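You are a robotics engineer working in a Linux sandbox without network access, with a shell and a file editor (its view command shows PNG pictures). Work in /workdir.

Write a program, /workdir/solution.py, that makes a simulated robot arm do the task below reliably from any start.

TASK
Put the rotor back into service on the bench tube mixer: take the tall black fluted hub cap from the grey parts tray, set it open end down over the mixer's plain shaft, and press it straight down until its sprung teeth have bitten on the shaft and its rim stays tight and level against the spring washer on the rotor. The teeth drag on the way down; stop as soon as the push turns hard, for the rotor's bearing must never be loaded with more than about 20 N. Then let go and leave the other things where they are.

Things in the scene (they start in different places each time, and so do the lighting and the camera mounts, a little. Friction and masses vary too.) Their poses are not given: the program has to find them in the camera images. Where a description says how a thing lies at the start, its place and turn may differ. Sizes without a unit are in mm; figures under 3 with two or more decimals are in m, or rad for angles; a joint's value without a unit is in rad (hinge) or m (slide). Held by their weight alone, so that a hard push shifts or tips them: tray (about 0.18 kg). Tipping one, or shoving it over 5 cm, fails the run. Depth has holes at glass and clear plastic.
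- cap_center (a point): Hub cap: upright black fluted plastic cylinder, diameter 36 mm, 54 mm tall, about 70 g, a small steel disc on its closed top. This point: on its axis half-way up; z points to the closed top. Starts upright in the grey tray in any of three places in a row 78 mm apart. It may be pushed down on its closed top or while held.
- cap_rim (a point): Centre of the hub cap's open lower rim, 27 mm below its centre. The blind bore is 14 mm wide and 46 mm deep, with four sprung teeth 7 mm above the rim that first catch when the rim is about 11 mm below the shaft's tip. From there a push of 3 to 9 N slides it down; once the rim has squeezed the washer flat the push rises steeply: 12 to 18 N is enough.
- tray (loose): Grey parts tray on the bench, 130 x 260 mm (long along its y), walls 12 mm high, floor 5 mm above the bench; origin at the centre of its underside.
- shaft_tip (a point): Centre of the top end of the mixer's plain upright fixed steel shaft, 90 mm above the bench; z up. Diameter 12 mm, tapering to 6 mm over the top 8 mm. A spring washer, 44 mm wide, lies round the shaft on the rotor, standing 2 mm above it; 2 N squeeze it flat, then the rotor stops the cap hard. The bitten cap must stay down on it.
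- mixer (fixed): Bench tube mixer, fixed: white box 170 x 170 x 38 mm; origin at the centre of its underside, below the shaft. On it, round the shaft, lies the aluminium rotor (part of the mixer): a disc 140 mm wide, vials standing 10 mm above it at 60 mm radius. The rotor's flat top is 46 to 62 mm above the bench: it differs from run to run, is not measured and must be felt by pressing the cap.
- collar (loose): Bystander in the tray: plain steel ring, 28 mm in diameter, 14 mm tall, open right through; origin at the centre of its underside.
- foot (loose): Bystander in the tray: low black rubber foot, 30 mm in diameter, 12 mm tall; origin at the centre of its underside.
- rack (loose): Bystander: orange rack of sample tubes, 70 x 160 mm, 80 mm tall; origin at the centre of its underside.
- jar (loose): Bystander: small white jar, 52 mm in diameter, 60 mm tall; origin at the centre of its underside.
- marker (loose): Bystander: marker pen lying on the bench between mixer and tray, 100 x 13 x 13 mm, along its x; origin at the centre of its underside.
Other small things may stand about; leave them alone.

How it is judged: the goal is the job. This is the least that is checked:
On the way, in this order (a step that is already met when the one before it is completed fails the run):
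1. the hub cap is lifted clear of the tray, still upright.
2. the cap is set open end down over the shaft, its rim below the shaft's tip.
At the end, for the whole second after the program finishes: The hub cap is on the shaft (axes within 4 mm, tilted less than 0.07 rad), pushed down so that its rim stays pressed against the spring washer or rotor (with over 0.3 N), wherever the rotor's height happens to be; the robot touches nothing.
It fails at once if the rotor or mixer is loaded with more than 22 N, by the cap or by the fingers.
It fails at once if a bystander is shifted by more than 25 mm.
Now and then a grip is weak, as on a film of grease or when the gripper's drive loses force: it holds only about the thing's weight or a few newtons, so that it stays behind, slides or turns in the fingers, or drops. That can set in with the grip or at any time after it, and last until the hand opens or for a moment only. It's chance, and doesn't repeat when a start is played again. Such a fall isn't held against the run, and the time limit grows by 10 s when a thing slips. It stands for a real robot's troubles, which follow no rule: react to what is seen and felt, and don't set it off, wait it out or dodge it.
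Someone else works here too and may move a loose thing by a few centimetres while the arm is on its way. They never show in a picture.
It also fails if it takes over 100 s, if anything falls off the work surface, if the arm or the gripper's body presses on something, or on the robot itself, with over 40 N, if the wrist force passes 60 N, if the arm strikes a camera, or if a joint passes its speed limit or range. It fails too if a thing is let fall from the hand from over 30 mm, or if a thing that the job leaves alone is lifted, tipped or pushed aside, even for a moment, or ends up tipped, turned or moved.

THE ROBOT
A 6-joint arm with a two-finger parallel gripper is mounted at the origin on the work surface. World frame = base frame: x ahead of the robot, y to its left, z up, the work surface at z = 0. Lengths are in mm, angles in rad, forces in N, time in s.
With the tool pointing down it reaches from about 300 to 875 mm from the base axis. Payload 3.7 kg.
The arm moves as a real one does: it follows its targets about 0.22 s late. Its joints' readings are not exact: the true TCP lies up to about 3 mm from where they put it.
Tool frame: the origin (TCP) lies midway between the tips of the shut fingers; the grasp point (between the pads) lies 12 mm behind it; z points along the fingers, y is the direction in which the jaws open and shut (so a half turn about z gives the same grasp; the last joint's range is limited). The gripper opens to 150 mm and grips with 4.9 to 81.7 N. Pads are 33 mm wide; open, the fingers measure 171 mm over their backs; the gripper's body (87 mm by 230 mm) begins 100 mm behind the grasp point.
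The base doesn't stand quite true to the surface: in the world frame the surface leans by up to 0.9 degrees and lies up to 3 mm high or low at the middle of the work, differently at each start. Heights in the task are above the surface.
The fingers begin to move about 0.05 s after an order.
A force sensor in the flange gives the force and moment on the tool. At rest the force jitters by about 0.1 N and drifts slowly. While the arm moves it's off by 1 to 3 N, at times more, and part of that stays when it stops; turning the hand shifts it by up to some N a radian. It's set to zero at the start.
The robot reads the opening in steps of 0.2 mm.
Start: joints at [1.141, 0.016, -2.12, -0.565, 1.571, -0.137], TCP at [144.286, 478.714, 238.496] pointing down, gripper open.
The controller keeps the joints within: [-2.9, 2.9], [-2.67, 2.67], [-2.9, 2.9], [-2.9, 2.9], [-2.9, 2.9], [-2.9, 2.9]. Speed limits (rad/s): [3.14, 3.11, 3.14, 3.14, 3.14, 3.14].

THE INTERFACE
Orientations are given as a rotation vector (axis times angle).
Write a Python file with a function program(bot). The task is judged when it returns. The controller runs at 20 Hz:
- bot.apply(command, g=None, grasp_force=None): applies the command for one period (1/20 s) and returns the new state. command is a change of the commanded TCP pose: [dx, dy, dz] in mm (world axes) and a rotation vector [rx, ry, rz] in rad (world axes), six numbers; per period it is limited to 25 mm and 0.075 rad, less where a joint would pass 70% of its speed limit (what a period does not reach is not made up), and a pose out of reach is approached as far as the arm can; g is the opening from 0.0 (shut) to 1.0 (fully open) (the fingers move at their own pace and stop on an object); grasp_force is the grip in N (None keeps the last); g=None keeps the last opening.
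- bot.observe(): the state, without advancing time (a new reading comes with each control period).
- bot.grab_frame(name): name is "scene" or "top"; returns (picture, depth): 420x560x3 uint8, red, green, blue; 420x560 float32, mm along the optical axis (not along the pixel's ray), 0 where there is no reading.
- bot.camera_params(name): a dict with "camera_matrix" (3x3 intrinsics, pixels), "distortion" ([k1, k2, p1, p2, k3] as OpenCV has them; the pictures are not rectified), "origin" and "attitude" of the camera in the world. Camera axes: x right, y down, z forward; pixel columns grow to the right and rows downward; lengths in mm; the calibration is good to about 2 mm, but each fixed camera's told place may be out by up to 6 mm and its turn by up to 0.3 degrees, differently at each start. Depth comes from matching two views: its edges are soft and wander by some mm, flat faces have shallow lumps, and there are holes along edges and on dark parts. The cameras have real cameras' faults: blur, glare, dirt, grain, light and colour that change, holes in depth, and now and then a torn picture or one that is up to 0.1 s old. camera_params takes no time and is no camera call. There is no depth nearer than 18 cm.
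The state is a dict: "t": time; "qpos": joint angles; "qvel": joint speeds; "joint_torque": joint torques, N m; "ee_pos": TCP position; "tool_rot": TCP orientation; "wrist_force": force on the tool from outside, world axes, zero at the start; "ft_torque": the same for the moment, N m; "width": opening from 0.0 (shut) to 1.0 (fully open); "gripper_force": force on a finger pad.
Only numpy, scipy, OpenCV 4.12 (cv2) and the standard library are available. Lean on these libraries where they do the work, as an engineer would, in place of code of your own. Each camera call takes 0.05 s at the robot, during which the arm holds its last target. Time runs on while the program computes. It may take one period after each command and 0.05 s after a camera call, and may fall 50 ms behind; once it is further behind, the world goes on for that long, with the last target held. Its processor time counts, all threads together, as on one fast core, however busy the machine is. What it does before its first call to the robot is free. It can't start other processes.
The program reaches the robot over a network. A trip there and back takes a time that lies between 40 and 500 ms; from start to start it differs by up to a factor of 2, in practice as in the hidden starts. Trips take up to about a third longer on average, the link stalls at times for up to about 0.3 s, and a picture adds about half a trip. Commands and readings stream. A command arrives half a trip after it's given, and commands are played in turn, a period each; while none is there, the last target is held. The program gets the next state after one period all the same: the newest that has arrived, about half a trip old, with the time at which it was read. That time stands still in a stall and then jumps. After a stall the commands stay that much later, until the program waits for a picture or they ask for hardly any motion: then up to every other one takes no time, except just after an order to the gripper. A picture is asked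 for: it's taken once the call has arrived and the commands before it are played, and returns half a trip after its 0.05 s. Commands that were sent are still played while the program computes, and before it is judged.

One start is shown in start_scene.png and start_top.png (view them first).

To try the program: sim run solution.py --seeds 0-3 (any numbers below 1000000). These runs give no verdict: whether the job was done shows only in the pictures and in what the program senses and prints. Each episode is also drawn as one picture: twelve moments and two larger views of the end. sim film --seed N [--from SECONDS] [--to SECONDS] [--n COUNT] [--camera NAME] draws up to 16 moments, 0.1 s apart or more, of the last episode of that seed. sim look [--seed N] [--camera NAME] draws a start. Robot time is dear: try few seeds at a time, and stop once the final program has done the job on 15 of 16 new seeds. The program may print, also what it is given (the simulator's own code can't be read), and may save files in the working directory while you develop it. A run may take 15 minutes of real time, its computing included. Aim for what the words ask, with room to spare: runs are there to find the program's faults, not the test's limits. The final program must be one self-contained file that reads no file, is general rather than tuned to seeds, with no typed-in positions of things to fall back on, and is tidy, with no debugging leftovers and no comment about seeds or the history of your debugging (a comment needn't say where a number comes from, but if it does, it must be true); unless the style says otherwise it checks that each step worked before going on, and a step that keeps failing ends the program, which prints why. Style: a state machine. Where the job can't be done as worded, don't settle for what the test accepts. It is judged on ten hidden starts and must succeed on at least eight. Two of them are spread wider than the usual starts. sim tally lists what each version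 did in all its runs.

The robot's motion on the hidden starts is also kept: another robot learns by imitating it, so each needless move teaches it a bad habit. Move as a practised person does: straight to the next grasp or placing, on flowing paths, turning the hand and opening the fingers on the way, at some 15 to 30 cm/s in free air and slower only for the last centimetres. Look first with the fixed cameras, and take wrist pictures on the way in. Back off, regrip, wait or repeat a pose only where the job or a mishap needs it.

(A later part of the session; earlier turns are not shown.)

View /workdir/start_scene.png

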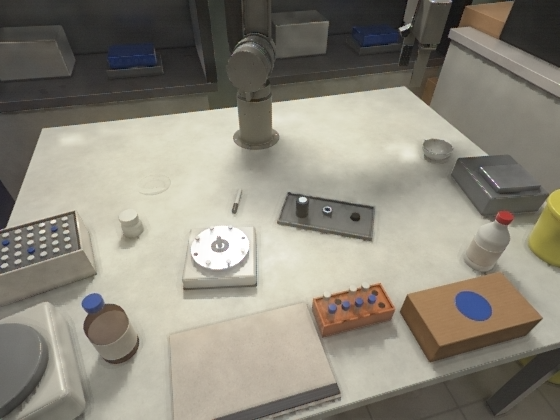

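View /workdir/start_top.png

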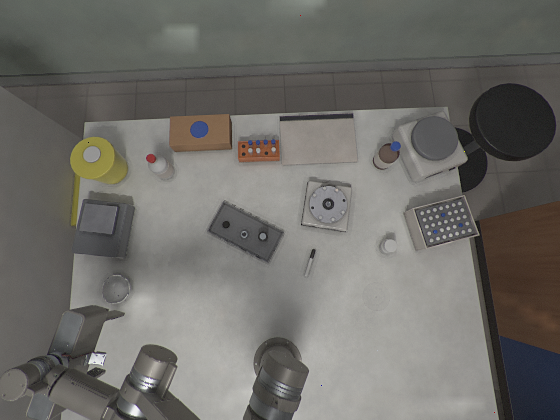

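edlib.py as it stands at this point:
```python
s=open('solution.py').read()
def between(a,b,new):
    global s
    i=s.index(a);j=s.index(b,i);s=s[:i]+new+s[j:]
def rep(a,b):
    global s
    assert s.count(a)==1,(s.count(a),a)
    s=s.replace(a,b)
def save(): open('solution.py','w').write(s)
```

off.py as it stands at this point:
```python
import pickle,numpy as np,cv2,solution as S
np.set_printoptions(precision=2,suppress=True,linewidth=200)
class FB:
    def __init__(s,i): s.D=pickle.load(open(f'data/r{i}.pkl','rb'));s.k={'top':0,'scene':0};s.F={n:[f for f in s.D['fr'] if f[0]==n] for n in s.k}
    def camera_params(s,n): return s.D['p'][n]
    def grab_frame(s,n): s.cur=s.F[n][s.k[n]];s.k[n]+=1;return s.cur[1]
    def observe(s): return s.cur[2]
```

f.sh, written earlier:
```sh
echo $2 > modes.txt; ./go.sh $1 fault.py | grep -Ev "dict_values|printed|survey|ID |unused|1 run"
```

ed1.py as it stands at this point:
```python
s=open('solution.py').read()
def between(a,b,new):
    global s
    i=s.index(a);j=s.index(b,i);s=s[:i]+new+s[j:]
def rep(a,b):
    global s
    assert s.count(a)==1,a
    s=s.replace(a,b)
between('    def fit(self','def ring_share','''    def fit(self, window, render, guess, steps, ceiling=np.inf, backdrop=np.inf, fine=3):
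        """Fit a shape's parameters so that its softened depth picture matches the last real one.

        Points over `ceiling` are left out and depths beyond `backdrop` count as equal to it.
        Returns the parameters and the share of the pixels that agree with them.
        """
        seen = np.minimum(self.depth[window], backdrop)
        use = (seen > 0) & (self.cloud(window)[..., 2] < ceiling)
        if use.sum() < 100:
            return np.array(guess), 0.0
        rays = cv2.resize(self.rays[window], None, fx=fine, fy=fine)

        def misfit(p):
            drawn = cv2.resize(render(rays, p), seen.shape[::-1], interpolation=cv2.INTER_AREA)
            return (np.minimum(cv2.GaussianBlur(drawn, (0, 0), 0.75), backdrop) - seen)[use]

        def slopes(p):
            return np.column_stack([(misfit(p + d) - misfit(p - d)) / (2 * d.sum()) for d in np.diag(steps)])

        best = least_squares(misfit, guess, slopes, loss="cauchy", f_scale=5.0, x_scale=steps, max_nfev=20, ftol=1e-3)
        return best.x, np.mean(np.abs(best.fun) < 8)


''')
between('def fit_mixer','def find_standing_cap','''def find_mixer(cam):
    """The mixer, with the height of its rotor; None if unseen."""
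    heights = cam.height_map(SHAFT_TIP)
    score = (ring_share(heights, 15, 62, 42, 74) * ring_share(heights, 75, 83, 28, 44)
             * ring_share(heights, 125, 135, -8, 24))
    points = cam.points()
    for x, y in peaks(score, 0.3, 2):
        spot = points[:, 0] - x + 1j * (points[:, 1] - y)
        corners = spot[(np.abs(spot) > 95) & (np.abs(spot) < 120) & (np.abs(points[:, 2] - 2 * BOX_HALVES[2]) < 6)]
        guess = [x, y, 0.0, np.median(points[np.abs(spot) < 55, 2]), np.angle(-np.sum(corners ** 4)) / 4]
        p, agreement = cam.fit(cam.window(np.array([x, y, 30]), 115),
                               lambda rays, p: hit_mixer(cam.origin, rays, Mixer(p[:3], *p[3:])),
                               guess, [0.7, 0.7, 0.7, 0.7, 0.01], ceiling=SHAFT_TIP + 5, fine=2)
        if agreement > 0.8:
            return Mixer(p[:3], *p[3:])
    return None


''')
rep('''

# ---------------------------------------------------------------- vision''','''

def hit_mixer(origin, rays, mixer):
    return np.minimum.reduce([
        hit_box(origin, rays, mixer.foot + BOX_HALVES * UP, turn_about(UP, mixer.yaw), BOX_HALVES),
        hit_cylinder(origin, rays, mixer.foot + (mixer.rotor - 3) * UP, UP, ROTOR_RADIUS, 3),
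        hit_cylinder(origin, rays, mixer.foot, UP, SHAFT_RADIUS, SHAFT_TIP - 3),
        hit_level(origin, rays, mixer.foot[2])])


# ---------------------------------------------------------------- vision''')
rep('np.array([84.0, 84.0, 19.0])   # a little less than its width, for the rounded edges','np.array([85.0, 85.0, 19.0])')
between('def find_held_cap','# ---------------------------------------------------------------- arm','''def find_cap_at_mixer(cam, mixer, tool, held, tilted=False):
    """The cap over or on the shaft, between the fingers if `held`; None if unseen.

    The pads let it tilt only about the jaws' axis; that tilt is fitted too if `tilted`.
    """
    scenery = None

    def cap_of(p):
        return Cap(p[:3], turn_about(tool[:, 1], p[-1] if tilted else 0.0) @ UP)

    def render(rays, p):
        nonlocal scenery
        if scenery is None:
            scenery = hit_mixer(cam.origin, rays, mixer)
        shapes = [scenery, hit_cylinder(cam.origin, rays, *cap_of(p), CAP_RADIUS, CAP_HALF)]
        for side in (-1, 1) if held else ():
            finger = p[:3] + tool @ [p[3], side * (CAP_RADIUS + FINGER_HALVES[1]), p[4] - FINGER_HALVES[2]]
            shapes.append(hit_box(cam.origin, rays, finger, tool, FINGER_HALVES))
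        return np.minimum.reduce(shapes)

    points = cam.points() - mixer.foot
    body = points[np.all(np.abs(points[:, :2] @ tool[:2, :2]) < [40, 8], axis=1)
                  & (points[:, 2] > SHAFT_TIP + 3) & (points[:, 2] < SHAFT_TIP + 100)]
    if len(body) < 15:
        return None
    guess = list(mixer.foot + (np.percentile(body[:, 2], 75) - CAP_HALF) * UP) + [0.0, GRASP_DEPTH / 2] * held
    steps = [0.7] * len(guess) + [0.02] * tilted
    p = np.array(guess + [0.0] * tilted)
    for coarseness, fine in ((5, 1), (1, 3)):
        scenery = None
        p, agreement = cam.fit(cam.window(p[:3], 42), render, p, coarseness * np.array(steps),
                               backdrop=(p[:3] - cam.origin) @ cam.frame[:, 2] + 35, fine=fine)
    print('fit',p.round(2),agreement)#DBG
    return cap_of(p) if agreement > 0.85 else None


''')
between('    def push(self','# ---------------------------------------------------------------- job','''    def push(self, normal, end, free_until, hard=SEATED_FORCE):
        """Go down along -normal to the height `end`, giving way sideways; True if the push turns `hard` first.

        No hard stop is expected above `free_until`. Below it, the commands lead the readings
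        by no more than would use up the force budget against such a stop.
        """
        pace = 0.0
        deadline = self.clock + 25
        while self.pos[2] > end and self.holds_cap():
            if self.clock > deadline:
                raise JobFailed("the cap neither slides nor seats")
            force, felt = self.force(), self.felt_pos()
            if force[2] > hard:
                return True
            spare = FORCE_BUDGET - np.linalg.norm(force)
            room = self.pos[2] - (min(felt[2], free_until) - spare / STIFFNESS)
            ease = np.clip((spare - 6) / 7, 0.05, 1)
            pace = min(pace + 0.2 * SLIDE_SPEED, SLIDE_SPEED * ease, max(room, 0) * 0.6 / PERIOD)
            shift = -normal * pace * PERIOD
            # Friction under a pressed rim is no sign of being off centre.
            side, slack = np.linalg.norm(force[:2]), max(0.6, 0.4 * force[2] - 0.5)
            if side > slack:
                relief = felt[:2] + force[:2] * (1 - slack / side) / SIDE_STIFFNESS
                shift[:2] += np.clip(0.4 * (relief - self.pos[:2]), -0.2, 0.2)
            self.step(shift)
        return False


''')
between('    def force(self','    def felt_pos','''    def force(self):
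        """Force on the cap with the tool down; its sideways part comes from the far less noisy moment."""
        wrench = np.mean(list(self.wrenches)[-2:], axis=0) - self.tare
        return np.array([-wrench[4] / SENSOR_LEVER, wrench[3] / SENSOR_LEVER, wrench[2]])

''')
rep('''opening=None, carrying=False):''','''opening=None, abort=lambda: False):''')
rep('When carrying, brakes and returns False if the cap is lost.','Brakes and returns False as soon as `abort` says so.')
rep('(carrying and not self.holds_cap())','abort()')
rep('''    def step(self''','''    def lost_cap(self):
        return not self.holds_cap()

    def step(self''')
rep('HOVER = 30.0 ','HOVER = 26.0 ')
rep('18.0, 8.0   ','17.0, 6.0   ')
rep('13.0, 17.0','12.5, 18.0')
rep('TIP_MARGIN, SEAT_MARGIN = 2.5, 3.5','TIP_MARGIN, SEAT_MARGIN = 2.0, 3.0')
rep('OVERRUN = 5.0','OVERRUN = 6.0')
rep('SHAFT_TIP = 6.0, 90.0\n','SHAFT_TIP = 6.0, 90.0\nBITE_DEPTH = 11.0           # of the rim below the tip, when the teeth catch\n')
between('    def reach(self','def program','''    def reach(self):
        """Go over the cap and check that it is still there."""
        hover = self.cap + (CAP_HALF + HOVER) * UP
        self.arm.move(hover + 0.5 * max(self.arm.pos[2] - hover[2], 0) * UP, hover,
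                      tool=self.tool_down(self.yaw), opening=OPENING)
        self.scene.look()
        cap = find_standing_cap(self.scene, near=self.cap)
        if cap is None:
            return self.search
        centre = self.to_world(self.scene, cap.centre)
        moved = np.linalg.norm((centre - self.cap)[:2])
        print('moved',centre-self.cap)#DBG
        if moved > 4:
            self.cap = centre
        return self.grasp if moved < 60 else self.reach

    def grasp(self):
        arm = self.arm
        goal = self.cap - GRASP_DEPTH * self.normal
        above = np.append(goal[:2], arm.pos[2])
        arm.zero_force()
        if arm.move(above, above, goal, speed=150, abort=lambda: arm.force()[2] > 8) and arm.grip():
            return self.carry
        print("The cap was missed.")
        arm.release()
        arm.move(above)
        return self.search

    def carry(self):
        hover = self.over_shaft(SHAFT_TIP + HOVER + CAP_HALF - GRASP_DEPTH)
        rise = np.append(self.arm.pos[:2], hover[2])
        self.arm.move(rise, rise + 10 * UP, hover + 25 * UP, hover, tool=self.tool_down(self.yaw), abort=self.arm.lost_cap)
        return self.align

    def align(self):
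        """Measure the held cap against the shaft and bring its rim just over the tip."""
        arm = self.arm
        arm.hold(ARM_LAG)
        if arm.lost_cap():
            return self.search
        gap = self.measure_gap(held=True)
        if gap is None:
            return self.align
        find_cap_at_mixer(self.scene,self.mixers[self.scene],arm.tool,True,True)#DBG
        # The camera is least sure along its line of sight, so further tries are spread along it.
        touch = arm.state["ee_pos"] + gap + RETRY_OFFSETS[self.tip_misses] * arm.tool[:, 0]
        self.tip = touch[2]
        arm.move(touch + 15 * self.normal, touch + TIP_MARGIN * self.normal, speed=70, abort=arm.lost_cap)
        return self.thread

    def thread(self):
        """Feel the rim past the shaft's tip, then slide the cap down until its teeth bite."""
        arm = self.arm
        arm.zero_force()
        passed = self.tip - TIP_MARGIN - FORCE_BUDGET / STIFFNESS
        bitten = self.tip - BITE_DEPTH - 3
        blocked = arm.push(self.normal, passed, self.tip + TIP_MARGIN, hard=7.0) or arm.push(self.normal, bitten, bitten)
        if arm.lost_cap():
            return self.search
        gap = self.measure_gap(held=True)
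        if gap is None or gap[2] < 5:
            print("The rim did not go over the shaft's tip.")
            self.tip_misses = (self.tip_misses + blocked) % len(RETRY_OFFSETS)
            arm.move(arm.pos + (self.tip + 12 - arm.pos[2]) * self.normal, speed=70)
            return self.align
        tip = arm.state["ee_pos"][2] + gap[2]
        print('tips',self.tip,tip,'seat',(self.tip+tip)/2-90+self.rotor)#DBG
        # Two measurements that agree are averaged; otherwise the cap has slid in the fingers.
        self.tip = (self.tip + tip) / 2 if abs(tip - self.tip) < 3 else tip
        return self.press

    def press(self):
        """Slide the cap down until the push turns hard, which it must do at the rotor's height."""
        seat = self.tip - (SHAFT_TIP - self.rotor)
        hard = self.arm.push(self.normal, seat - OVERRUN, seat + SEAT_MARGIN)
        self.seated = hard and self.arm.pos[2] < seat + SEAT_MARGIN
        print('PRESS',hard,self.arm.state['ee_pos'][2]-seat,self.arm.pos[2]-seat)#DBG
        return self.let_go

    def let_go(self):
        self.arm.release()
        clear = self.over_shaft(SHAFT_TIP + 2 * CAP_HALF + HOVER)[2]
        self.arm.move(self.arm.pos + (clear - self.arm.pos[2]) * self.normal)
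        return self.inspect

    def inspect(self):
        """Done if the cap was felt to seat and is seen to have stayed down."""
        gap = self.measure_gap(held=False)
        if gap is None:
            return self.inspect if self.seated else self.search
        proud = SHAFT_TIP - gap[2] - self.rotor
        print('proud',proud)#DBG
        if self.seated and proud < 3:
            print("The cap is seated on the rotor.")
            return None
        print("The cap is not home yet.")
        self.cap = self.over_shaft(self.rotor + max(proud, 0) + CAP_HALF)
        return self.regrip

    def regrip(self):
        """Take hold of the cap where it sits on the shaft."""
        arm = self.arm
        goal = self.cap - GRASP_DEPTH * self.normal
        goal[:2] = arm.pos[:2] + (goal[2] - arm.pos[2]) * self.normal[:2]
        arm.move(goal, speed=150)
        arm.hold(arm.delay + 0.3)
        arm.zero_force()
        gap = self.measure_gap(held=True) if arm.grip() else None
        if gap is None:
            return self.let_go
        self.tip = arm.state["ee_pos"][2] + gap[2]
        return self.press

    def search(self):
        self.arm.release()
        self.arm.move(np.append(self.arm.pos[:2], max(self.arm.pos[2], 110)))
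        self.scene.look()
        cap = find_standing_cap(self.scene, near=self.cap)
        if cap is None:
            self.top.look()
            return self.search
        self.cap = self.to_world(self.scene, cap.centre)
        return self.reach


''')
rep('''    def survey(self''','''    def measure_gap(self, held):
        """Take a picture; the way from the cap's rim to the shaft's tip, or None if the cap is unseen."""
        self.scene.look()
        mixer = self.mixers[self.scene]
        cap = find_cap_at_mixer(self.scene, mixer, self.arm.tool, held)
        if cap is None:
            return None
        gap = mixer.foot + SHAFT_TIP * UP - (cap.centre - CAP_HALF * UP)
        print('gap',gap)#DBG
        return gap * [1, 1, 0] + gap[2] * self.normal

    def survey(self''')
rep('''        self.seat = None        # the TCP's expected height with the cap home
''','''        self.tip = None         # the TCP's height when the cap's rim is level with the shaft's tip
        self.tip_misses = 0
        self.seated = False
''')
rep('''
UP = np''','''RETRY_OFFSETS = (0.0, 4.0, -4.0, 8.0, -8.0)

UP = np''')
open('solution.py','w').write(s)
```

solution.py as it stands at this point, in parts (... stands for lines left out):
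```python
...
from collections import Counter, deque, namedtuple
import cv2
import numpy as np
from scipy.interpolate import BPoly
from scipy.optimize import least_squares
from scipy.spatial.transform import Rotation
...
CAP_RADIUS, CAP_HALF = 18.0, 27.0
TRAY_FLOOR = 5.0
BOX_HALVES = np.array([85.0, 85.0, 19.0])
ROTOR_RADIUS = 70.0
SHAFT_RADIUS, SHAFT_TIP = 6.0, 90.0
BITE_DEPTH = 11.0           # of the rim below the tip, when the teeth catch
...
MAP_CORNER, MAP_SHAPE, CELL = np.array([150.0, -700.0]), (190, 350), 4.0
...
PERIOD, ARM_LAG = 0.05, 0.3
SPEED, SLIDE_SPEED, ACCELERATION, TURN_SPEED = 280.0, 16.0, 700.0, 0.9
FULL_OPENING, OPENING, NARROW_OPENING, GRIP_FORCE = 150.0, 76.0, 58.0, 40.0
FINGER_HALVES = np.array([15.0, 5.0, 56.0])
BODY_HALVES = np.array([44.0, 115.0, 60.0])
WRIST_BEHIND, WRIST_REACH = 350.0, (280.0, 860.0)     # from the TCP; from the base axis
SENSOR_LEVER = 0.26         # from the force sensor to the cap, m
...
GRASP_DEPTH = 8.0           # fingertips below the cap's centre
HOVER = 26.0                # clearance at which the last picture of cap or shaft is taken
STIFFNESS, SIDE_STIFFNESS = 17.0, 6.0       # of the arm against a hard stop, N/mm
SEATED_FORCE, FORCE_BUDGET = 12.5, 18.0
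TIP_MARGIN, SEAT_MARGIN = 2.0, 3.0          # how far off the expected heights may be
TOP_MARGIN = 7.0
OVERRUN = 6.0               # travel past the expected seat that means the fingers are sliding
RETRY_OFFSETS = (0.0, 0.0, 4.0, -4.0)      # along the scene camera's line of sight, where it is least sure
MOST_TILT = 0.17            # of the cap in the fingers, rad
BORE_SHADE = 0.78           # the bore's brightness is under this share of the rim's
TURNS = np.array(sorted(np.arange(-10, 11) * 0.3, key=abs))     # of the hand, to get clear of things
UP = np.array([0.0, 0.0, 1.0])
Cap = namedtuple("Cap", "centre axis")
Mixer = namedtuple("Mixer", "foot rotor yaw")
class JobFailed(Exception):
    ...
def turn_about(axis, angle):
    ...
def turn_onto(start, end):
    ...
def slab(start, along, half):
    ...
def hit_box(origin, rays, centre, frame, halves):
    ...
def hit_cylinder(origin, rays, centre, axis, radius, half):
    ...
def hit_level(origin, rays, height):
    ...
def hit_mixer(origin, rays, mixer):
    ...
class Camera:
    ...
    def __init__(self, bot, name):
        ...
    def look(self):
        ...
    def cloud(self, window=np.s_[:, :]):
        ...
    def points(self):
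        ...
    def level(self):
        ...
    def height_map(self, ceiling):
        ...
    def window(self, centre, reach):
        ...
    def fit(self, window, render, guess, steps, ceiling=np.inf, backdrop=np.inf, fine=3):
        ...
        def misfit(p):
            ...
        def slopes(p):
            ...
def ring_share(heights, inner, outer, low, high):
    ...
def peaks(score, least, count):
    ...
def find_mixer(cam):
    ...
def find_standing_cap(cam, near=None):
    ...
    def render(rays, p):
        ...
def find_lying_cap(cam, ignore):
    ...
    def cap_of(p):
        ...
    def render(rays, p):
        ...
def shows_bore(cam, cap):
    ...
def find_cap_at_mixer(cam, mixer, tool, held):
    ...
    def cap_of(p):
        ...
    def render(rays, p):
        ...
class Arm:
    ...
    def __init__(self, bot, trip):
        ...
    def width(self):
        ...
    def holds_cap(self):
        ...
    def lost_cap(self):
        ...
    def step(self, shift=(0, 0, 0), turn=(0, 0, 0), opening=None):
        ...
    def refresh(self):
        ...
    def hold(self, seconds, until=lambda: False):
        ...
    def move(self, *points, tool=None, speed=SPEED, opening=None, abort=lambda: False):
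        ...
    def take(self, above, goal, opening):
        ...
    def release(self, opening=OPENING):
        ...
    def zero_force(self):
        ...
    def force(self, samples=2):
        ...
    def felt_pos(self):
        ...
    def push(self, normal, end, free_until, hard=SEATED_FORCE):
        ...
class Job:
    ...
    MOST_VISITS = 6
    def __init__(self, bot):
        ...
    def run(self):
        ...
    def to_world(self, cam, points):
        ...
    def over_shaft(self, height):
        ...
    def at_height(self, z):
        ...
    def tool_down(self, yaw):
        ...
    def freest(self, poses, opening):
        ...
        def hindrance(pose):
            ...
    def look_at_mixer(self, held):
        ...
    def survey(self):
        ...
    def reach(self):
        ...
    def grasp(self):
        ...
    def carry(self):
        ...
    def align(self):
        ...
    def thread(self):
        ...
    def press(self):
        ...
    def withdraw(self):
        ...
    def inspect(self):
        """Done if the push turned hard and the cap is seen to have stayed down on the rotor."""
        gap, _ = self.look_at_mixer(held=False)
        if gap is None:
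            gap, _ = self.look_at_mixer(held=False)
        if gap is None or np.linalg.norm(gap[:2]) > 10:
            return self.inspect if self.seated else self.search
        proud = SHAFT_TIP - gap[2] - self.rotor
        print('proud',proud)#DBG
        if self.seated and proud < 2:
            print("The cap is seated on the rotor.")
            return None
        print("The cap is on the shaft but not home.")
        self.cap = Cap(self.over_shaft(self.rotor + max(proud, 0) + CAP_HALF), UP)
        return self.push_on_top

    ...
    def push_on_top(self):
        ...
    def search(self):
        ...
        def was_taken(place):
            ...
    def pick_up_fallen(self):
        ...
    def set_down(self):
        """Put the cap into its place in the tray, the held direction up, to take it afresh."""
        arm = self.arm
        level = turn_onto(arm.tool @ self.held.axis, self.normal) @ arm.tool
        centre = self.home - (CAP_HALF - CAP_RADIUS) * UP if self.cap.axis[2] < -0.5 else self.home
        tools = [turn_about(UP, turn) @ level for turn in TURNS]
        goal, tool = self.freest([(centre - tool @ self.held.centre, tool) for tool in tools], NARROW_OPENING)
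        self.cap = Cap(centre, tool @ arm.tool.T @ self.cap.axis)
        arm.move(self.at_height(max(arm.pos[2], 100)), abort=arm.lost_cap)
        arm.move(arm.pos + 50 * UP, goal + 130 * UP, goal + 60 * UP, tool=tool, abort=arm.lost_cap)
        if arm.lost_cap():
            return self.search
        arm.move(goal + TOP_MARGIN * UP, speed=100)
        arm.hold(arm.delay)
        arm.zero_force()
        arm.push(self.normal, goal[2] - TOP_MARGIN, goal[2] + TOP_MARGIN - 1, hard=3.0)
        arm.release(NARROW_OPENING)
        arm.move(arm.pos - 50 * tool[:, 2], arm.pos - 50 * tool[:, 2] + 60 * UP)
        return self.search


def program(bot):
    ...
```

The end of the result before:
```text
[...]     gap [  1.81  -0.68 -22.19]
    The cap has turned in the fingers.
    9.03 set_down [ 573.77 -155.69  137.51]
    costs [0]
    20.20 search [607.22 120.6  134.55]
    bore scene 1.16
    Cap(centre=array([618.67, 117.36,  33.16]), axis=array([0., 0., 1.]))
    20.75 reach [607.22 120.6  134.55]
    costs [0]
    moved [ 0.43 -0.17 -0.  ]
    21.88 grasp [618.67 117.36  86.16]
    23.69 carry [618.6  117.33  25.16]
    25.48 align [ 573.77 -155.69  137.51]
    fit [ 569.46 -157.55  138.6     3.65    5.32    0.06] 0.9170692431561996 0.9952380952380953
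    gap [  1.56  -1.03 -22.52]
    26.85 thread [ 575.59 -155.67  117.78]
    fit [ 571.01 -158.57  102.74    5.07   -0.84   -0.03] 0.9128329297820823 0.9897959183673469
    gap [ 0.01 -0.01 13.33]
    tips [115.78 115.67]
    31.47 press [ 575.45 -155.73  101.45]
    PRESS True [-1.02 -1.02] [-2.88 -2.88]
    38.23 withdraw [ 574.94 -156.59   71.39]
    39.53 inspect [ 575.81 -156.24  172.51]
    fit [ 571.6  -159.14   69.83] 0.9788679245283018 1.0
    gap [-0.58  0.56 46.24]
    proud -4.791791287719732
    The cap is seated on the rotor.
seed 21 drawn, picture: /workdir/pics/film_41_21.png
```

```bash
cd /workdir; python3 - <<'E'
from edlib import *
rep('proud < 2:','proud < 3:')
rep('''        arm.move(goal + TOP_MARGIN * UP, speed=100)''','''        arm.move(goal + 4 * UP, speed=100)''')
rep('goal[2] - TOP_MARGIN, goal[2] + TOP_MARGIN - 1, hard','goal[2] - 6, goal[2] + 4, hard')
save()
E
cat >> fault.py <<'E'
_pf=Job.pick_up_fallen
def pick_up_fallen(s):
    if not _st.get('fl') and len(_modes)>1: s.cap=Cap(s.cap.centre,-s.cap.axis);_st['fl']=1
    return _pf(s)
Job.pick_up_fallen=pick_up_fallen
E
bash f.sh 19 "drop34 flip" | grep -v fit; bash f.sh 22 fall | grep -v fit
```

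```text
MODE drop34
seed 19: ran (77.88 s, 0.75 s of it while the program computed)
  peaks (forces smoothed over 0.04 s; joint_speed as a share of its limit): {'wrist_N': 17.35, 'joint_speed': 0.69}
    MODE drop34
    0.88 reach [144.06 478.22 237.96]
    costs [0]
    moved [ 0.23 -0.1   0.  ]
    3.82 grasp [580.73 153.51  85.71]
    5.69 carry [580.8  153.58  24.71]
    7.59 align [ 453.21 -126.4   136.16]
    The cap has slipped out of the fingers.
    7.89 withdraw [ 453.21 -126.4   136.16]
    8.39 inspect [ 452.95 -126.66  167.28]
    The cap is not seen at the shaft.
    The cap is not seen at the shaft.
    9.45 search [ 452.95 -126.66  167.28]
    lying scene [531.26  57.34  16.47   1.23   0.02] 0.8879907621247113
    Cap(centre=array([535.92,  59.01,  16.01]), axis=array([0.34, 0.94, 0.  ]))
    9.70 pick_up_fallen [ 452.95 -126.66  167.28]
    costs [0]
    13.70 set_down [539.27  68.43  19.01]
    costs [0]
    26.29 search [593.31 189.17 112.85]
    bore scene 0.36
    Cap(centre=array([580.12, 156.75,  32.73]), axis=array([-0., -0., -1.]))
    28.24 pick_up_fallen [593.17 189.03 130.  ]
    costs [0]
    31.18 set_down [580.12 156.75  32.73]
    costs [0]
    42.23 search [545.39 159.8  114.54]
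    lying scene [581.11 157.13  21.48   3.     3.28] 0.9549266247379455
    bore scene 1.21
    Cap(centre=array([585.73, 158.76,  22.27]), axis=array([ 0.99, -0.14, -0.  ]))
    43.33 pick_up_fallen [545.26 159.68 130.  ]
    costs [0]
    46.42 set_down [575.83 160.14  25.27]
    costs [0]
    56.58 search [542.33 158.73 114.52]
    bore scene 1.17
    Cap(centre=array([583.97, 156.98,  32.76]), axis=array([0., 0., 1.]))
    57.67 reach [542.19 158.6  130.  ]
    costs [0]
    moved [0.17 0.25 0.  ]
    58.96 grasp [583.97 156.98  85.76]
    60.84 carry [584.04 157.05  24.76]
    62.79 align [ 451.86 -129.37  132.28]
    gap [ -0.38  -3.3  -23.44]
    64.28 thread [ 452.22 -131.56  111.45]
    gap [ 0.72  0.18 12.87]
    tips [109.45 108.58]
    68.96 press [ 452.36 -131.42   95.14]
    PRESS True [-0.6 -0.6] [-2.31 -2.31]
    74.46 withdraw [ 452.42 -131.32   72.32]
    75.81 inspect [ 451.62 -132.11  167.28]
    gap [-1.04 -0.11 35.9 ]
    proud -1.5203497799661108
    The cap is seated on the rotor.
seed 19 drawn, picture: /workdir/pics/film_42_19.png
MODE fall
seed 22: ran (38.47 s, 0.42 s of it while the program computed)
  peaks (forces smoothed over 0.04 s; joint_speed as a share of its limit): {'wrist_N': 14.74, 'joint_speed': 0.18}
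    MODE fall
    0.95 reach [144.23 478.57 238.18]
    costs [0]
    moved [-1.48  1.12  0.  ]
    3.77 grasp [591.81 251.63  83.83]
    6.00 carry [591.77 251.61  22.83]
    8.39 align [ 578.45 -206.99  135.4 ]
    gap [  2.71   0.01 -23.44]
    9.88 thread [ 581.23 -205.98  114.57]
    gap [ 2.2  -0.01 15.76]
    tips [112.57 114.52]
    15.01 press [ 581.15 -206.03   98.3 ]
    PRESS False [-4.85 -4.85] [-6.03 -6.03]
    22.25 withdraw [ 581.06 -205.99   77.29]
    23.56 inspect [ 581.54 -205.68  170.4 ]
    gap [-0.35 -0.39 14.75]
    proud 15.465537826897787
    The cap is on the shaft but not home.
    24.12 push_on_top [ 581.54 -205.68  170.4 ]
    TOP True -2.262027579830047
    35.77 withdraw [ 577.81 -206.89  109.6 ]
    36.42 inspect [ 578.12 -206.69  170.4 ]
    gap [ 0.35 -0.73 32.58]
    proud -2.3617018049118883
    The cap is seated on the rotor.
seed 22 drawn, picture: /workdir/pics/film_43_22.png
```

View /workdir/pics/film_42_19.png

```bash
cd /workdir; sed -n '1,/^class Job:/p' solution.py; python3 - <<'E'
from off import *
import io,contextlib
of=S.Camera.fit;A=[]
def fit(s,*a,**k):
    r=of(s,*a,**k);A.append(r);return r
S.Camera.fit=fit
for i in range(23):
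    b=FB(i);o=[]
    for n in('scene','top'):
        c=S.Camera(b,n);S.find_mixer(c);o.append(round(float(A[-1][1]),2))
        for k in range(2 if n=='scene' else 1):
            if k:c.look()
            A.clear();S.find_standing_cap(c);p,a=A[-1];o.append('(%d r%.1f h%.0f f%.1f a%.2f)'%(len(A),p[4],p[2]-p[3],p[3],a))
            if len(A)>1:o.append('jar%.1f'%A[0][0][4])
    print(i,*o)
E
```

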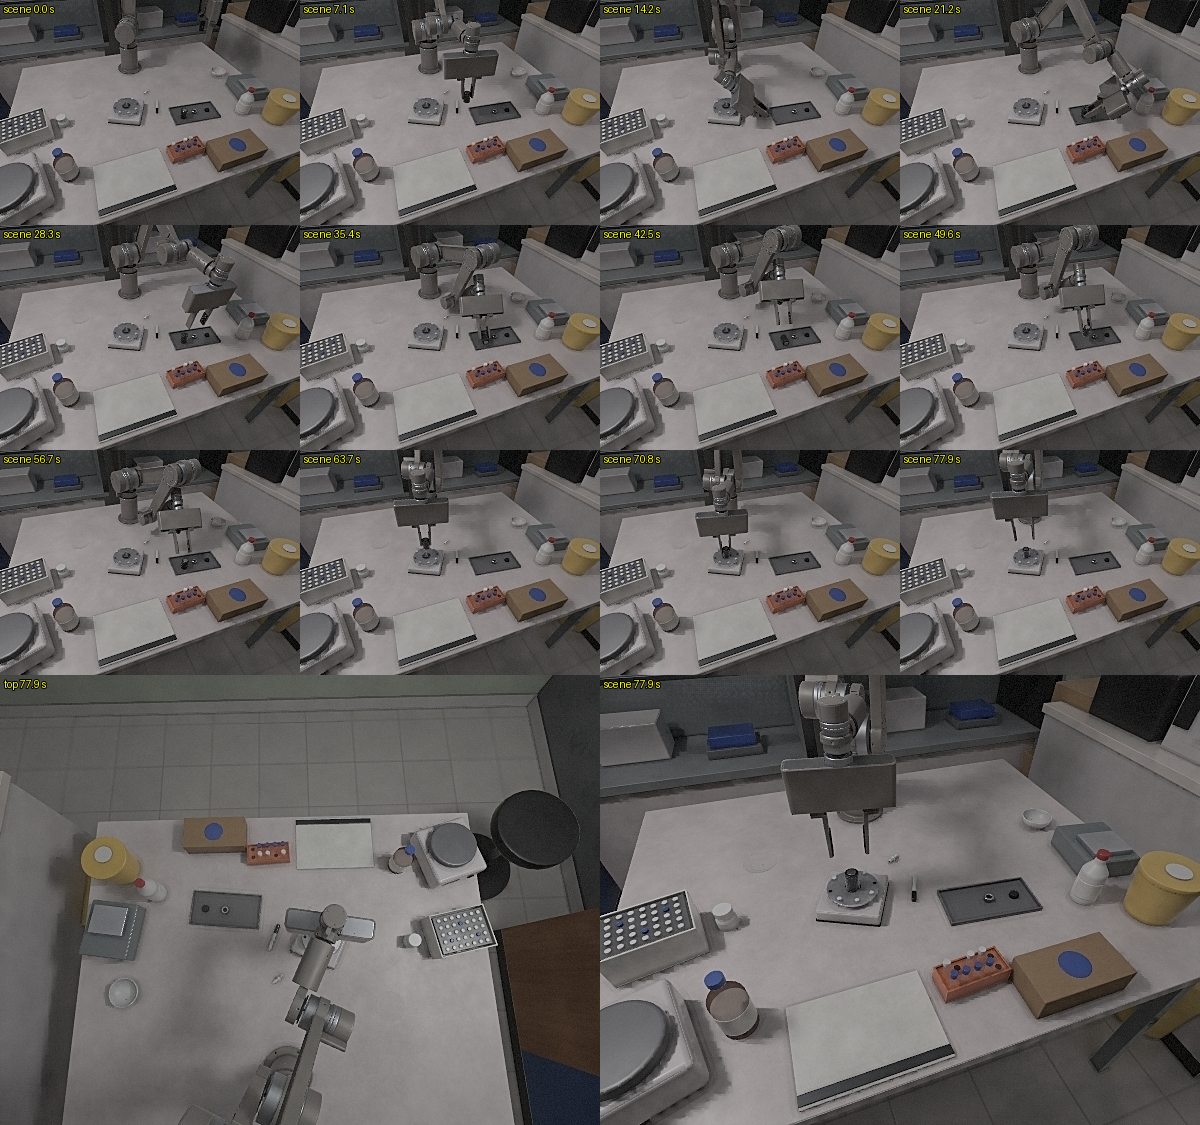

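```text
"""Take the hub cap from the parts tray and press it onto the mixer's shaft.

Things are found by fitting their known shapes to the depth pictures. Over the shaft, cap and
mixer are measured in one picture, so that the camera's and the arm's errors cancel. The press
never has more motion on its way to the arm than the bearing could take against a hard stop.
Lengths are in mm, forces in N, times in s.
"""
from collections import Counter, deque, namedtuple

import cv2
import numpy as np
from scipy.interpolate import BPoly
from scipy.optimize import least_squares
from scipy.spatial.transform import Rotation

# The things; heights are above the bench.
CAP_RADIUS, CAP_HALF = 18.0, 27.0
TRAY_FLOOR = 5.0
BOX_HALVES = np.array([85.0, 85.0, 19.0])
ROTOR_RADIUS = 70.0
SHAFT_RADIUS, SHAFT_TIP = 6.0, 90.0
BITE_DEPTH = 11.0           # of the rim below the tip, when the teeth catch

# The part of the bench that is searched, as a height map.
MAP_CORNER, MAP_SHAPE, CELL = np.array([150.0, -700.0]), (190, 350), 4.0

# The robot.
PERIOD, ARM_LAG = 0.05, 0.3
SPEED, SLIDE_SPEED, ACCELERATION, TURN_SPEED = 280.0, 16.0, 700.0, 0.9
FULL_OPENING, OPENING, NARROW_OPENING, GRIP_FORCE = 150.0, 76.0, 58.0, 40.0
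FINGER_HALVES = np.array([15.0, 5.0, 56.0])
BODY_HALVES = np.array([44.0, 115.0, 60.0])
WRIST_BEHIND, WRIST_REACH = 350.0, (280.0, 860.0)     # from the TCP; from the base axis
SENSOR_LEVER = 0.26         # from the force sensor to the cap, m

# Grasping and pressing.
GRASP_DEPTH = 8.0           # fingertips below the cap's centre
HOVER = 26.0                # clearance at which the last picture of cap or shaft is taken
STIFFNESS, SIDE_STIFFNESS = 17.0, 6.0       # of the arm against a hard stop, N/mm
SEATED_FORCE, FORCE_BUDGET = 12.5, 18.0
TIP_MARGIN, SEAT_MARGIN = 2.0, 3.0          # how far off the expected heights may be
TOP_MARGIN = 7.0
OVERRUN = 6.0               # travel past the expected seat that means the fingers are sliding
RETRY_OFFSETS = (0.0, 0.0, 4.0, -4.0)      # along the scene camera's line of sight, where it is least sure
MOST_TILT = 0.17            # of the cap in the fingers, rad
BORE_SHADE = 0.78           # the bore's brightness is under this share of the rim's
TURNS = np.array(sorted(np.arange(-10, 11) * 0.3, key=abs))     # of the hand, to get clear of things

UP = np.array([0.0, 0.0, 1.0])

Cap = namedtuple("Cap", "centre axis")
Mixer = namedtuple("Mixer", "foot rotor yaw")


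class JobFailed(Exception):
    """The job can't go on; the message says why."""


# ---------------------------------------------------------------- shapes

def turn_about(axis, angle):
    return Rotation.from_rotvec(np.multiply(axis, angle)).as_matrix()


def turn_onto(start, end):
    """The least turn that takes one direction to another."""
    return Rotation.align_vectors(end, start)[0].as_matrix()


def slab(start, along, half):
    """Depths at which rays enter and leave the slab |coordinate| < half."""
    t0, t1 = (-half - start) / (along + 1e-12), (half - start) / (along + 1e-12)
    return np.minimum(t0, t1), np.maximum(t0, t1)


def hit_box(origin, rays, centre, frame, halves):
    """Depth at which each ray meets a box (inf: a miss)."""
    near, far = zip(*(slab((origin - centre) @ axis, rays @ axis, half) for axis, half in zip(frame.T, halves)))
    near, far = np.maximum.reduce(near), np.minimum.reduce(far)
    return np.where(near < far, near, np.inf)


def hit_cylinder(origin, rays, centre, axis, radius, half):
    """Depth at which each ray meets a cylinder (inf: a miss)."""
    offset = origin - centre
    start, along = offset @ axis, rays @ axis
    a = np.einsum("...i,...i", rays, rays) - along ** 2 + 1e-12
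    b = rays @ offset - start * along
    root = np.sqrt(np.maximum(b * b - a * (offset @ offset - start ** 2 - radius ** 2), 0))
    near, far = slab(start, along, half)
    near, far = np.maximum(near, (-b - root) / a), np.minimum(far, (-b + root) / a)
    return np.where(near < far, near, np.inf)


def hit_level(origin, rays, height):
    return (height - origin[2]) / rays[..., 2]


def hit_mixer(origin, rays, mixer):
    return np.minimum.reduce([
        hit_box(origin, rays, mixer.foot + BOX_HALVES * UP, turn_about(UP, mixer.yaw), BOX_HALVES),
        hit_cylinder(origin, rays, mixer.foot + (mixer.rotor - 3) * UP, UP, ROTOR_RADIUS, 3),
        hit_cylinder(origin, rays, mixer.foot, UP, SHAFT_RADIUS, SHAFT_TIP - 3),
        hit_level(origin, rays, mixer.foot[2])])


# ---------------------------------------------------------------- vision

class Camera:
    """A fixed depth camera. It measures in its own bench frame: x, y as the world's, z above the bench."""

    def __init__(self, bot, name):
        self.bot, self.name = bot, name
        params = bot.camera_params(name)
        self.matrix, self.distortion = params["camera_matrix"], params["distortion"]
        self.origin = np.array(params["origin"], float)
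        self.frame = Rotation.from_rotvec(params["attitude"]).as_matrix()
        self.look()
        rows, columns = np.indices(self.depth.shape, float)
        flat = cv2.undistortPoints(np.dstack([columns, rows]).reshape(-1, 1, 2), self.matrix, self.distortion)
        self.rays = np.dstack([flat.reshape(*rows.shape, 2), np.ones(rows.shape)]) @ self.frame.T
        self.level()

    def look(self):
        self.picture, self.depth = self.bot.grab_frame(self.name)

    def cloud(self, window=np.s_[:, :]):
        return self.origin + self.rays[window] * self.depth[window][..., None]

    def points(self):
        """The last picture's points over the searched part of the bench."""
        cloud = self.cloud()
        low, high = MAP_CORNER, MAP_CORNER + np.multiply(MAP_SHAPE, CELL)
        x, y = cloud[..., 0], cloud[..., 1]
        return cloud[(self.depth > 0) & (x > low[0]) & (x < high[0]) & (y > low[1]) & (y < high[1])]

    def level(self):
        """Fit the bench's plane and make it z = 0."""
        points = self.points()[::5]
        middle = points[:, :2].mean(axis=0)
        design = np.c_[points[:, :2] - middle, np.ones(len(points))]
        plane = np.array([0, 0, np.median(points[np.abs(points[:, 2]) < 30, 2])])
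        for band in (15, 8, 5, 4, 4):
            near = np.abs(design @ plane - points[:, 2]) < band
            plane = np.linalg.lstsq(design[near], points[near, 2], rcond=None)[0]
        self.bench_normal, self.bench_point = np.append(-plane[:2], 1.0), np.append(middle, plane[2])
        tilt = Rotation.align_vectors(UP, self.bench_normal)[0].as_matrix()
        self.origin = tilt @ (self.origin - self.bench_point) + np.append(middle, 0.0)
        self.frame, self.rays = tilt @ self.frame, self.rays @ tilt.T

    def height_map(self, ceiling):
        """Greatest height under `ceiling` seen in each cell (nan: unseen)."""
        points = self.points()
        points = points[points[:, 2] < ceiling]
        heights = np.full(MAP_SHAPE, np.nan)
        np.fmax.at(heights, tuple(((points[:, :2] - MAP_CORNER) / CELL).astype(int).T), points[:, 2])
        return heights

    def window(self, centre, reach):
        """The part of the picture that holds a ball of radius `reach` round `centre`."""
        local = (centre - self.origin) @ self.frame
        u, v = cv2.projectPoints(local[None], np.zeros(3), np.zeros(3), self.matrix, self.distortion)[0].ravel()
        r = reach * self.matrix[0, 0] * np.linalg.norm(local) / local[2] ** 2
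        return np.s_[max(int(v - r), 0):max(int(v + r) + 2, 0), max(int(u - r), 0):max(int(u + r) + 2, 0)]

    def fit(self, window, render, guess, steps, ceiling=np.inf, backdrop=np.inf, fine=3):
        """Fit a shape's parameters so that its softened depth picture matches the last real one.

        Points over `ceiling` are left out and depths beyond `backdrop` count as equal to it.
        Returns the parameters and the share of the pixels that agree with them.
        """
        seen = np.minimum(self.depth[window], backdrop)
        use = (seen > 0) & (self.cloud(window)[..., 2] < ceiling)
        if use.sum() < 100:
            return np.array(guess), 0.0
        rays = cv2.resize(self.rays[window], None, fx=fine, fy=fine)

        def misfit(p):
            drawn = cv2.resize(render(rays, p), seen.shape[::-1], interpolation=cv2.INTER_AREA)
            return (np.minimum(cv2.GaussianBlur(drawn, (0, 0), 0.75), backdrop) - seen)[use]

        def slopes(p):
            return np.column_stack([(misfit(p + d) - misfit(p - d)) / (2 * d.sum()) for d in np.diag(steps)])

        best = least_squares(misfit, guess, slopes, loss="cauchy", f_scale=5.0, x_scale=steps, max_nfev=20, ftol=1e-3)
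        return best.x, np.mean(np.abs(best.fun) < 8)


def ring_share(heights, inner, outer, low, high):
    """For each cell, the share of the seen cells in a ring round it that lie between two heights."""
    offsets = np.arange(-int(outer / CELL), int(outer / CELL) + 1) * CELL
    radius = np.hypot(*np.meshgrid(offsets, offsets))
    ring = ((radius >= inner) & (radius <= outer)).astype(np.float32)
    good, seen = (cv2.filter2D(mask.astype(np.float32), -1, ring, borderType=cv2.BORDER_CONSTANT)
                  for mask in ((heights > low) & (heights < high), np.isfinite(heights)))
    return good / np.maximum(seen, 0.4 * ring.sum())


def peaks(score, least, count):
    """The places of a score map's highest peaks, the best first."""
    places = []
    while len(places) < count and score.max() > least:
        row, column = np.unravel_index(np.argmax(score), score.shape)
        places.append(MAP_CORNER + (np.array([row, column]) + 0.5) * CELL)
        cv2.circle(score, (int(column), int(row)), int(45 / CELL), 0, -1)
    return places


def find_mixer(cam):
    """The mixer, with the height of its rotor; None if unseen."""
    heights = cam.height_map(SHAFT_TIP)
    score = (ring_share(heights, 15, 62, 42, 74) * ring_share(heights, 75, 83, 28, 44)
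             * ring_share(heights, 125, 135, -8, 24))
    points = cam.points()
    for x, y in peaks(score, 0.3, 2):
        spot = points[:, 0] - x + 1j * (points[:, 1] - y)
        corners = spot[(np.abs(spot) > 95) & (np.abs(spot) < 120) & (np.abs(points[:, 2] - 2 * BOX_HALVES[2]) < 6)]
        guess = [x, y, 0.0, np.median(points[np.abs(spot) < 55, 2]), np.angle(-np.sum(corners ** 4)) / 4]
        p, agreement = cam.fit(cam.window(np.array([x, y, 30]), 115),
                               lambda rays, p: hit_mixer(cam.origin, rays, Mixer(p[:3], *p[3:])),
                               guess, [0.7, 0.7, 0.7, 0.7, 0.01], ceiling=SHAFT_TIP + 5, fine=2)
        if agreement > 0.8:
            return Mixer(p[:3], *p[3:])
    return None


def find_standing_cap(cam, near=None):
    """The cap standing in the tray or on the bench, told from the jar by its radius; None if unseen."""
    def render(rays, p):
        x, y, top, floor, radius = p
        return np.minimum(hit_cylinder(cam.origin, rays, np.array([x, y, 0.0]), UP, radius, top),
                          hit_level(cam.origin, rays, floor))

    heights = cam.height_map(75)
    places = peaks(ring_share(heights, 0, 15, 44, 68) * ring_share(heights, 26, 42, -8, 42), 0.4, 4)
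    if near is not None:
        places.sort(key=lambda place: np.linalg.norm(place - near[:2]))
    for place in places:
        (x, y, top, floor, radius), agreement = cam.fit(
            cam.window(np.append(place, 32), 38), render,
            [*place, TRAY_FLOOR + 2 * CAP_HALF, TRAY_FLOOR, CAP_RADIUS], [0.5] * 5, ceiling=75)
        if agreement > 0.65 and abs(radius - CAP_RADIUS) < 3 and abs(top - floor - 2 * CAP_HALF) < 9:
            return Cap(np.array([x, y, CAP_HALF + (TRAY_FLOOR if floor > 1.5 else 0.0)]), UP)
    return None


def find_lying_cap(cam, ignore):
    """The cap on its side, its axis pointing either way; None if unseen. `ignore` rules out places."""
    def cap_of(p):
        return Cap(p[:3], np.array([np.cos(p[3]), np.sin(p[3]), 0.0]))

    def render(rays, p):
        return np.minimum(hit_cylinder(cam.origin, rays, *cap_of(p), CAP_RADIUS, CAP_HALF),
                          hit_level(cam.origin, rays, p[4]))

    heights, points = cam.height_map(75), cam.points()
    for place in peaks(ring_share(heights, 0, 13, 24, 46) * ring_share(heights, 36, 48, -8, 22), 0.4, 6):
        back = points[(np.linalg.norm(points[:, :2] - place, axis=1) < 38) & (np.abs(points[:, 2] - 35) < 11), :2]
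        if ignore(place) or len(back) < 20:
            continue
        along = np.linalg.eigh(np.cov(back.T))[1][:, 1]
        guess = np.array([*back.mean(axis=0), CAP_RADIUS, np.arctan2(along[1], along[0]), 0.0])
        p, agreement = cam.fit(cam.window(guess[:3], 38), render, guess, [1, 1, 1, 0.05, 1], ceiling=75)
        print('lying',cam.name,p,agreement)#DBG
        if agreement > 0.7:
            return cap_of(p)
    return None


def shows_bore(cam, cap):
    """Whether the end that the cap's axis points to has the bore's dark spot; None if that end is hidden."""
    end = cap.centre + (CAP_HALF - 1) * cap.axis
    if (cam.origin - end) @ cap.axis < 0.45 * np.linalg.norm(cam.origin - end):
        return None
    window = cam.window(end, CAP_RADIUS)
    rays, grey = cam.rays[window], cam.picture[window].mean(axis=2)
    face = (end - cam.origin) @ cap.axis / (rays @ cap.axis)
    radius = np.linalg.norm(cam.origin + rays * face[..., None] - end, axis=2)
    print('bore',cam.name,round(np.percentile(grey[radius < 7], 20) / np.median(grey[(radius > 7) & (radius < 15)]),2))#DBG
    return np.percentile(grey[radius < 7], 20) < BORE_SHADE * np.median(grey[(radius > 7) & (radius < 15)])


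def find_cap_at_mixer(cam, mixer, tool, held):
    """The cap over or on the shaft; None if unseen. If `held`, it may tilt about the jaws' axis."""
    scenery = None

    def cap_of(p):
        return Cap(p[:3], turn_about(tool[:, 1], p[5]) @ UP if held else UP)

    def render(rays, p):
        nonlocal scenery
        if scenery is None:
            scenery = hit_mixer(cam.origin, rays, mixer)
        shapes = [scenery, hit_cylinder(cam.origin, rays, *cap_of(p), CAP_RADIUS, CAP_HALF)]
        for side in (-1, 1) if held else ():
            finger = p[:3] + tool @ [p[3], side * (CAP_RADIUS + FINGER_HALVES[1]), p[4] - FINGER_HALVES[2]]
            shapes.append(hit_box(cam.origin, rays, finger, tool, FINGER_HALVES))
        return np.minimum.reduce(shapes)

    points = cam.points() - mixer.foot
    body = points[np.all(np.abs(points[:, :2] @ tool[:2, :2]) < [40, 8], axis=1)
                  & (points[:, 2] > SHAFT_TIP + 3) & (points[:, 2] < SHAFT_TIP + (100 if held else 60))]
    if len(body) < 15:
        return None
    p, steps = mixer.foot + (np.percentile(body[:, 2], 75) - CAP_HALF) * UP, np.full(3, 0.7)
    if held:
        p, steps = np.r_[p, 0.0, GRASP_DEPTH / 2, 0.0], np.r_[steps, 0.7, 0.7, 0.02]
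    for coarseness, fine in ((5, 1), (1, 3)):
        scenery = None
        p, agreement = cam.fit(cam.window(p[:3], 42), render, p, coarseness * steps,
                               backdrop=(p[:3] - cam.origin) @ cam.frame[:, 2] + 35, fine=fine)
    print('fit',p.round(2),agreement,np.mean(cam.depth[cam.window(p[:3], 14)] > 0))#DBG
    return cap_of(p) if agreement > 0.82 and np.mean(cam.depth[cam.window(p[:3], 14)] > 0) > 0.3 else None


# ---------------------------------------------------------------- arm

class Arm:
    """Streams commands and keeps track of which of them the late readings already show."""

    def __init__(self, bot, trip):
        self.bot, self.delay = bot, trip + ARM_LAG
        self.state = bot.observe()
        self.clock = self.state["t"]
        self.pos = np.array(self.state["ee_pos"], float)
        self.tool = Rotation.from_rotvec(self.state["tool_rot"]).as_matrix()
        self.sent = deque([(self.clock, self.pos)], maxlen=60)
        self.wrenches = deque(maxlen=10)
        self.tare = np.zeros(6)

    @property
    def width(self):
        return self.state["width"] * FULL_OPENING

    def holds_cap(self):
        return abs(self.width - 2 * CAP_RADIUS) < 3

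    def lost_cap(self):
        return not self.holds_cap()

    def step(self, shift=(0, 0, 0), turn=(0, 0, 0), opening=None):
        g = None if opening is None else opening / FULL_OPENING
        self.state = self.bot.apply(np.r_[shift, turn].astype(float), g=g, grasp_force=None if g is None else GRIP_FORCE)
        self.pos, self.tool = self.pos + shift, turn_about(turn, 1.0) @ self.tool
        self.clock = max(self.clock + PERIOD, self.state["t"])
        self.sent.append((self.clock, self.pos))
        self.wrenches.append(np.r_[self.state["wrist_force"], self.state["ft_torque"]])

    def refresh(self):
        """Read the state after a picture; True if the arm had arrived by then."""
        self.state = self.bot.observe()
        return np.linalg.norm(self.state["ee_pos"] - self.pos) < 4

    def hold(self, seconds, until=lambda: False):
        for _ in range(round(seconds / PERIOD)):
            if until():
                break
            self.step()

    def move(self, *points, tool=None, speed=SPEED, opening=None, abort=lambda: False):
        """Follow the Bezier curve from here by `points`, turning to `tool` on the way.

        Brakes and returns False as soon as `abort` says so.
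        """
        curve = BPoly(np.array([self.pos, *points])[:, None], [0, 1])(np.linspace(0, 1, 200))
        arc = np.append(0, np.cumsum(np.linalg.norm(np.diff(curve, axis=0), axis=1) + 1e-6))
        turn = np.zeros(3) if tool is None else Rotation.from_matrix(tool @ self.tool.T).as_rotvec()
        cruise = max(arc[-1] / speed, np.sqrt(arc[-1] / ACCELERATION), np.linalg.norm(turn) / TURN_SPEED)
        ramp = max(1.5 * arc[-1] / cruise / ACCELERATION, 0.3)
        shares = np.convolve(np.ones(int(cruise / PERIOD) + 1), np.hanning(int(ramp / PERIOD) + 2)[1:-1])
        done, pace = 0.0, 1.0
        for share in shares / shares.sum():
            if pace < 1 or abort():
                pace -= 0.125
                if pace <= 0:
                    break
            done += share * pace
            goal = np.array([np.interp(done * arc[-1], arc, column) for column in curve.T])
            self.step(goal - self.pos, turn * share * pace, opening)
            opening = None
        return pace == 1

    def take(self, above, goal, opening):
        """Come down by `above` to `goal` and shut the fingers; if that misses the cap, back off and return False."""
        self.zero_force()
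        if self.move(above, above, goal, speed=150, abort=lambda: self.force()[2] > 10):
            self.step(opening=0.0)
            self.hold(2.0, until=lambda: self.width < 30 or (self.holds_cap() and self.state["gripper_force"] > 0.2))
            if self.holds_cap():
                return True
        print("The fingers missed the cap.")
        self.step(opening=opening)
        self.hold(ARM_LAG)
        self.move(above)
        return False

    def release(self, opening=OPENING):
        self.step(opening=opening)
        self.hold(2.0, until=self.lost_cap)
        if self.holds_cap():
            raise JobFailed("the fingers do not open")

    def zero_force(self):
        self.tare = np.mean(self.wrenches, axis=0)

    def force(self, samples=2):
        """Force on the cap; its sideways part comes from the moment, which is far less noisy."""
        _, _, up, about_x, about_y, _ = np.mean(list(self.wrenches)[-samples:], axis=0) - self.tare
        x, y, z = SENSOR_LEVER * self.tool[:, 2]
        return np.array([(x * up + about_y) / z, (y * up - about_x) / z, up])

    def felt_pos(self):
        """The newest commanded position whose effect is in the present reading."""
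        due = self.state["t"] - self.delay
        return next((pos for time, pos in reversed(self.sent) if time <= due), self.sent[0][1])

    def push(self, normal, end, free_until, hard=SEATED_FORCE):
        """Go down along -normal to the height `end`, giving way sideways; True if the push turns `hard` first.

        No hard stop is expected above `free_until`. Below it, the commands lead the readings
        by no more than would use up the force budget against such a stop.
        """
        pace = 0.0
        deadline, held = self.clock + 20, self.holds_cap()
        while self.pos[2] > end and self.clock < deadline and not (held and self.lost_cap()):
            force, felt = self.force(), self.felt_pos()
            if force[2] > hard:
                return True
            spare = FORCE_BUDGET - np.linalg.norm(force)
            room = self.pos[2] - (min(felt[2], free_until) - spare / STIFFNESS)
            ease = np.clip((spare - 6) / 7, 0.05, 1)
            pace = min(pace + 0.2 * SLIDE_SPEED, SLIDE_SPEED * ease, max(room, 0) * 0.6 / PERIOD)
            shift = -normal * pace * PERIOD
            # Friction under a pressed rim is no sign of being off centre.
            side, slack = np.linalg.norm(force[:2]), max(0.6, 0.4 * force[2] - 0.5)
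            if side > slack:
                relief = felt[:2] + force[:2] * (1 - slack / side) / SIDE_STIFFNESS
                shift[:2] += np.clip(0.4 * (relief - self.pos[:2]), -0.2, 0.2)
            self.step(shift)
        return False


# ---------------------------------------------------------------- job

class Job:
0 0.95 (1 r18.2 h52 f2.9 a0.92) (1 r17.3 h53 f3.1 a0.95) 0.95 (1 r18.7 h51 f4.4 a0.99)
1 0.95 (1 r18.5 h49 f3.6 a0.92) (1 r19.3 h49 f4.0 a0.96) 0.97 (1 r18.4 h53 f3.4 a0.99)
2 0.95 (1 r17.6 h52 f2.6 a0.92) (1 r18.0 h50 f3.7 a0.90) 0.96 (1 r16.6 h51 f4.4 a0.99)
3 0.96 (1 r17.0 h52 f3.9 a0.95) (1 r17.0 h52 f4.0 a0.93) 0.97 (1 r19.0 h53 f3.2 a0.98)
4 0.95 (1 r18.0 h49 f4.3 a0.89) (1 r18.1 h48 f4.1 a0.87) 0.96 (2 r18.1 h52 f3.7 a0.96) jar23.9
5 0.95 (1 r18.6 h52 f4.0 a0.95) (1 r18.5 h52 f4.3 a0.94) 0.97 (2 r16.9 h52 f3.6 a0.96) jar23.3
6 0.93 (1 r17.3 h54 f4.5 a0.95) (2 r18.8 h52 f4.4 a0.93) jar23.1 0.97 (2 r17.6 h53 f4.0 a0.95) jar22.3
7 0.96 (1 r17.4 h53 f3.8 a0.90) (1 r18.0 h52 f4.1 a0.93) 0.96 (2 r18.6 h51 f3.8 a0.99) jar23.5
8 0.95 (1 r17.8 h51 f2.9 a0.92) (1 r17.4 h52 f4.2 a0.90) 0.95 (2 r16.9 h52 f4.2 a0.98) jar24.0
9 0.94 (1 r17.5 h52 f4.3 a0.82) (1 r17.6 h52 f5.1 a0.82) 0.95 (1 r18.0 h50 f3.8 a0.96)
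10 0.96 (1 r18.7 h54 f3.3 a0.95) (1 r17.8 h53 f4.0 a0.93) 0.97 (2 r17.5 h52 f4.2 a1.00) jar22.9
11 0.95 (2 r17.1 h52 f3.8 a0.97) jar24.3 (1 r17.8 h52 f4.4 a0.94) 0.98 (1 r18.1 h54 f3.6 a0.95)
12 0.95 (1 r18.2 h49 f4.4 a0.95) (1 r18.7 h50 f3.7 a0.92) 0.97 (1 r17.9 h50 f4.0 a0.98)
13 0.95 (1 r17.5 h51 f3.5 a0.94) (1 r17.9 h49 f4.0 a0.92) 0.97 (2 r17.3 h52 f3.6 a0.99) jar24.4
14 0.96 (1 r17.2 h52 f4.1 a0.93) (1 r17.8 h50 f4.6 a0.96) 0.97 (2 r18.2 h53 f3.3 a0.98) jar24.1
15 0.95 (1 r17.6 h51 f4.0 a0.96) (1 r18.1 h50 f4.1 a0.96) 0.96 (2 r17.2 h53 f3.5 a0.96) jar23.2
16 0.95 (1 r16.4 h52 f4.1 a0.94) (1 r16.7 h50 f3.5 a0.93) 0.96 (2 r17.4 h51 f4.1 a0.97) jar23.4
17 0.95 (1 r18.0 h54 f2.7 a0.93) (1 r17.8 h55 f2.4 a0.93) 0.98 (2 r17.0 h53 f4.2 a0.95) jar23.9
18 0.94 (1 r17.8 h51 f3.0 a0.83) (2 r16.6 h51 f4.4 a0.81) jar23.7 0.96 (1 r17.1 h53 f3.5 a0.93)
19 0.95 (1 r18.6 h51 f3.0 a0.94) (1 r18.7 h51 f3.9 a0.95) 0.96 (2 r18.6 h54 f2.5 a0.96) jar23.6
20 0.92 (1 r18.2 h52 f3.1 a0.90) (1 r17.2 h54 f4.1 a0.95) 0.96 (2 r18.2 h53 f4.0 a0.98) jar23.2
21 0.95 (1 r18.1 h52 f3.3 a0.93) (1 r18.5 h51 f3.9 a0.96) 0.97 (1 r16.4 h54 f3.6 a0.98)
22 0.95 (1 r18.8 h50 f4.1 a0.95) (1 r18.8 h51 f4.2 a0.93) 0.93 (2 r18.2 h53 f3.8 a0.98) jar22.8
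```

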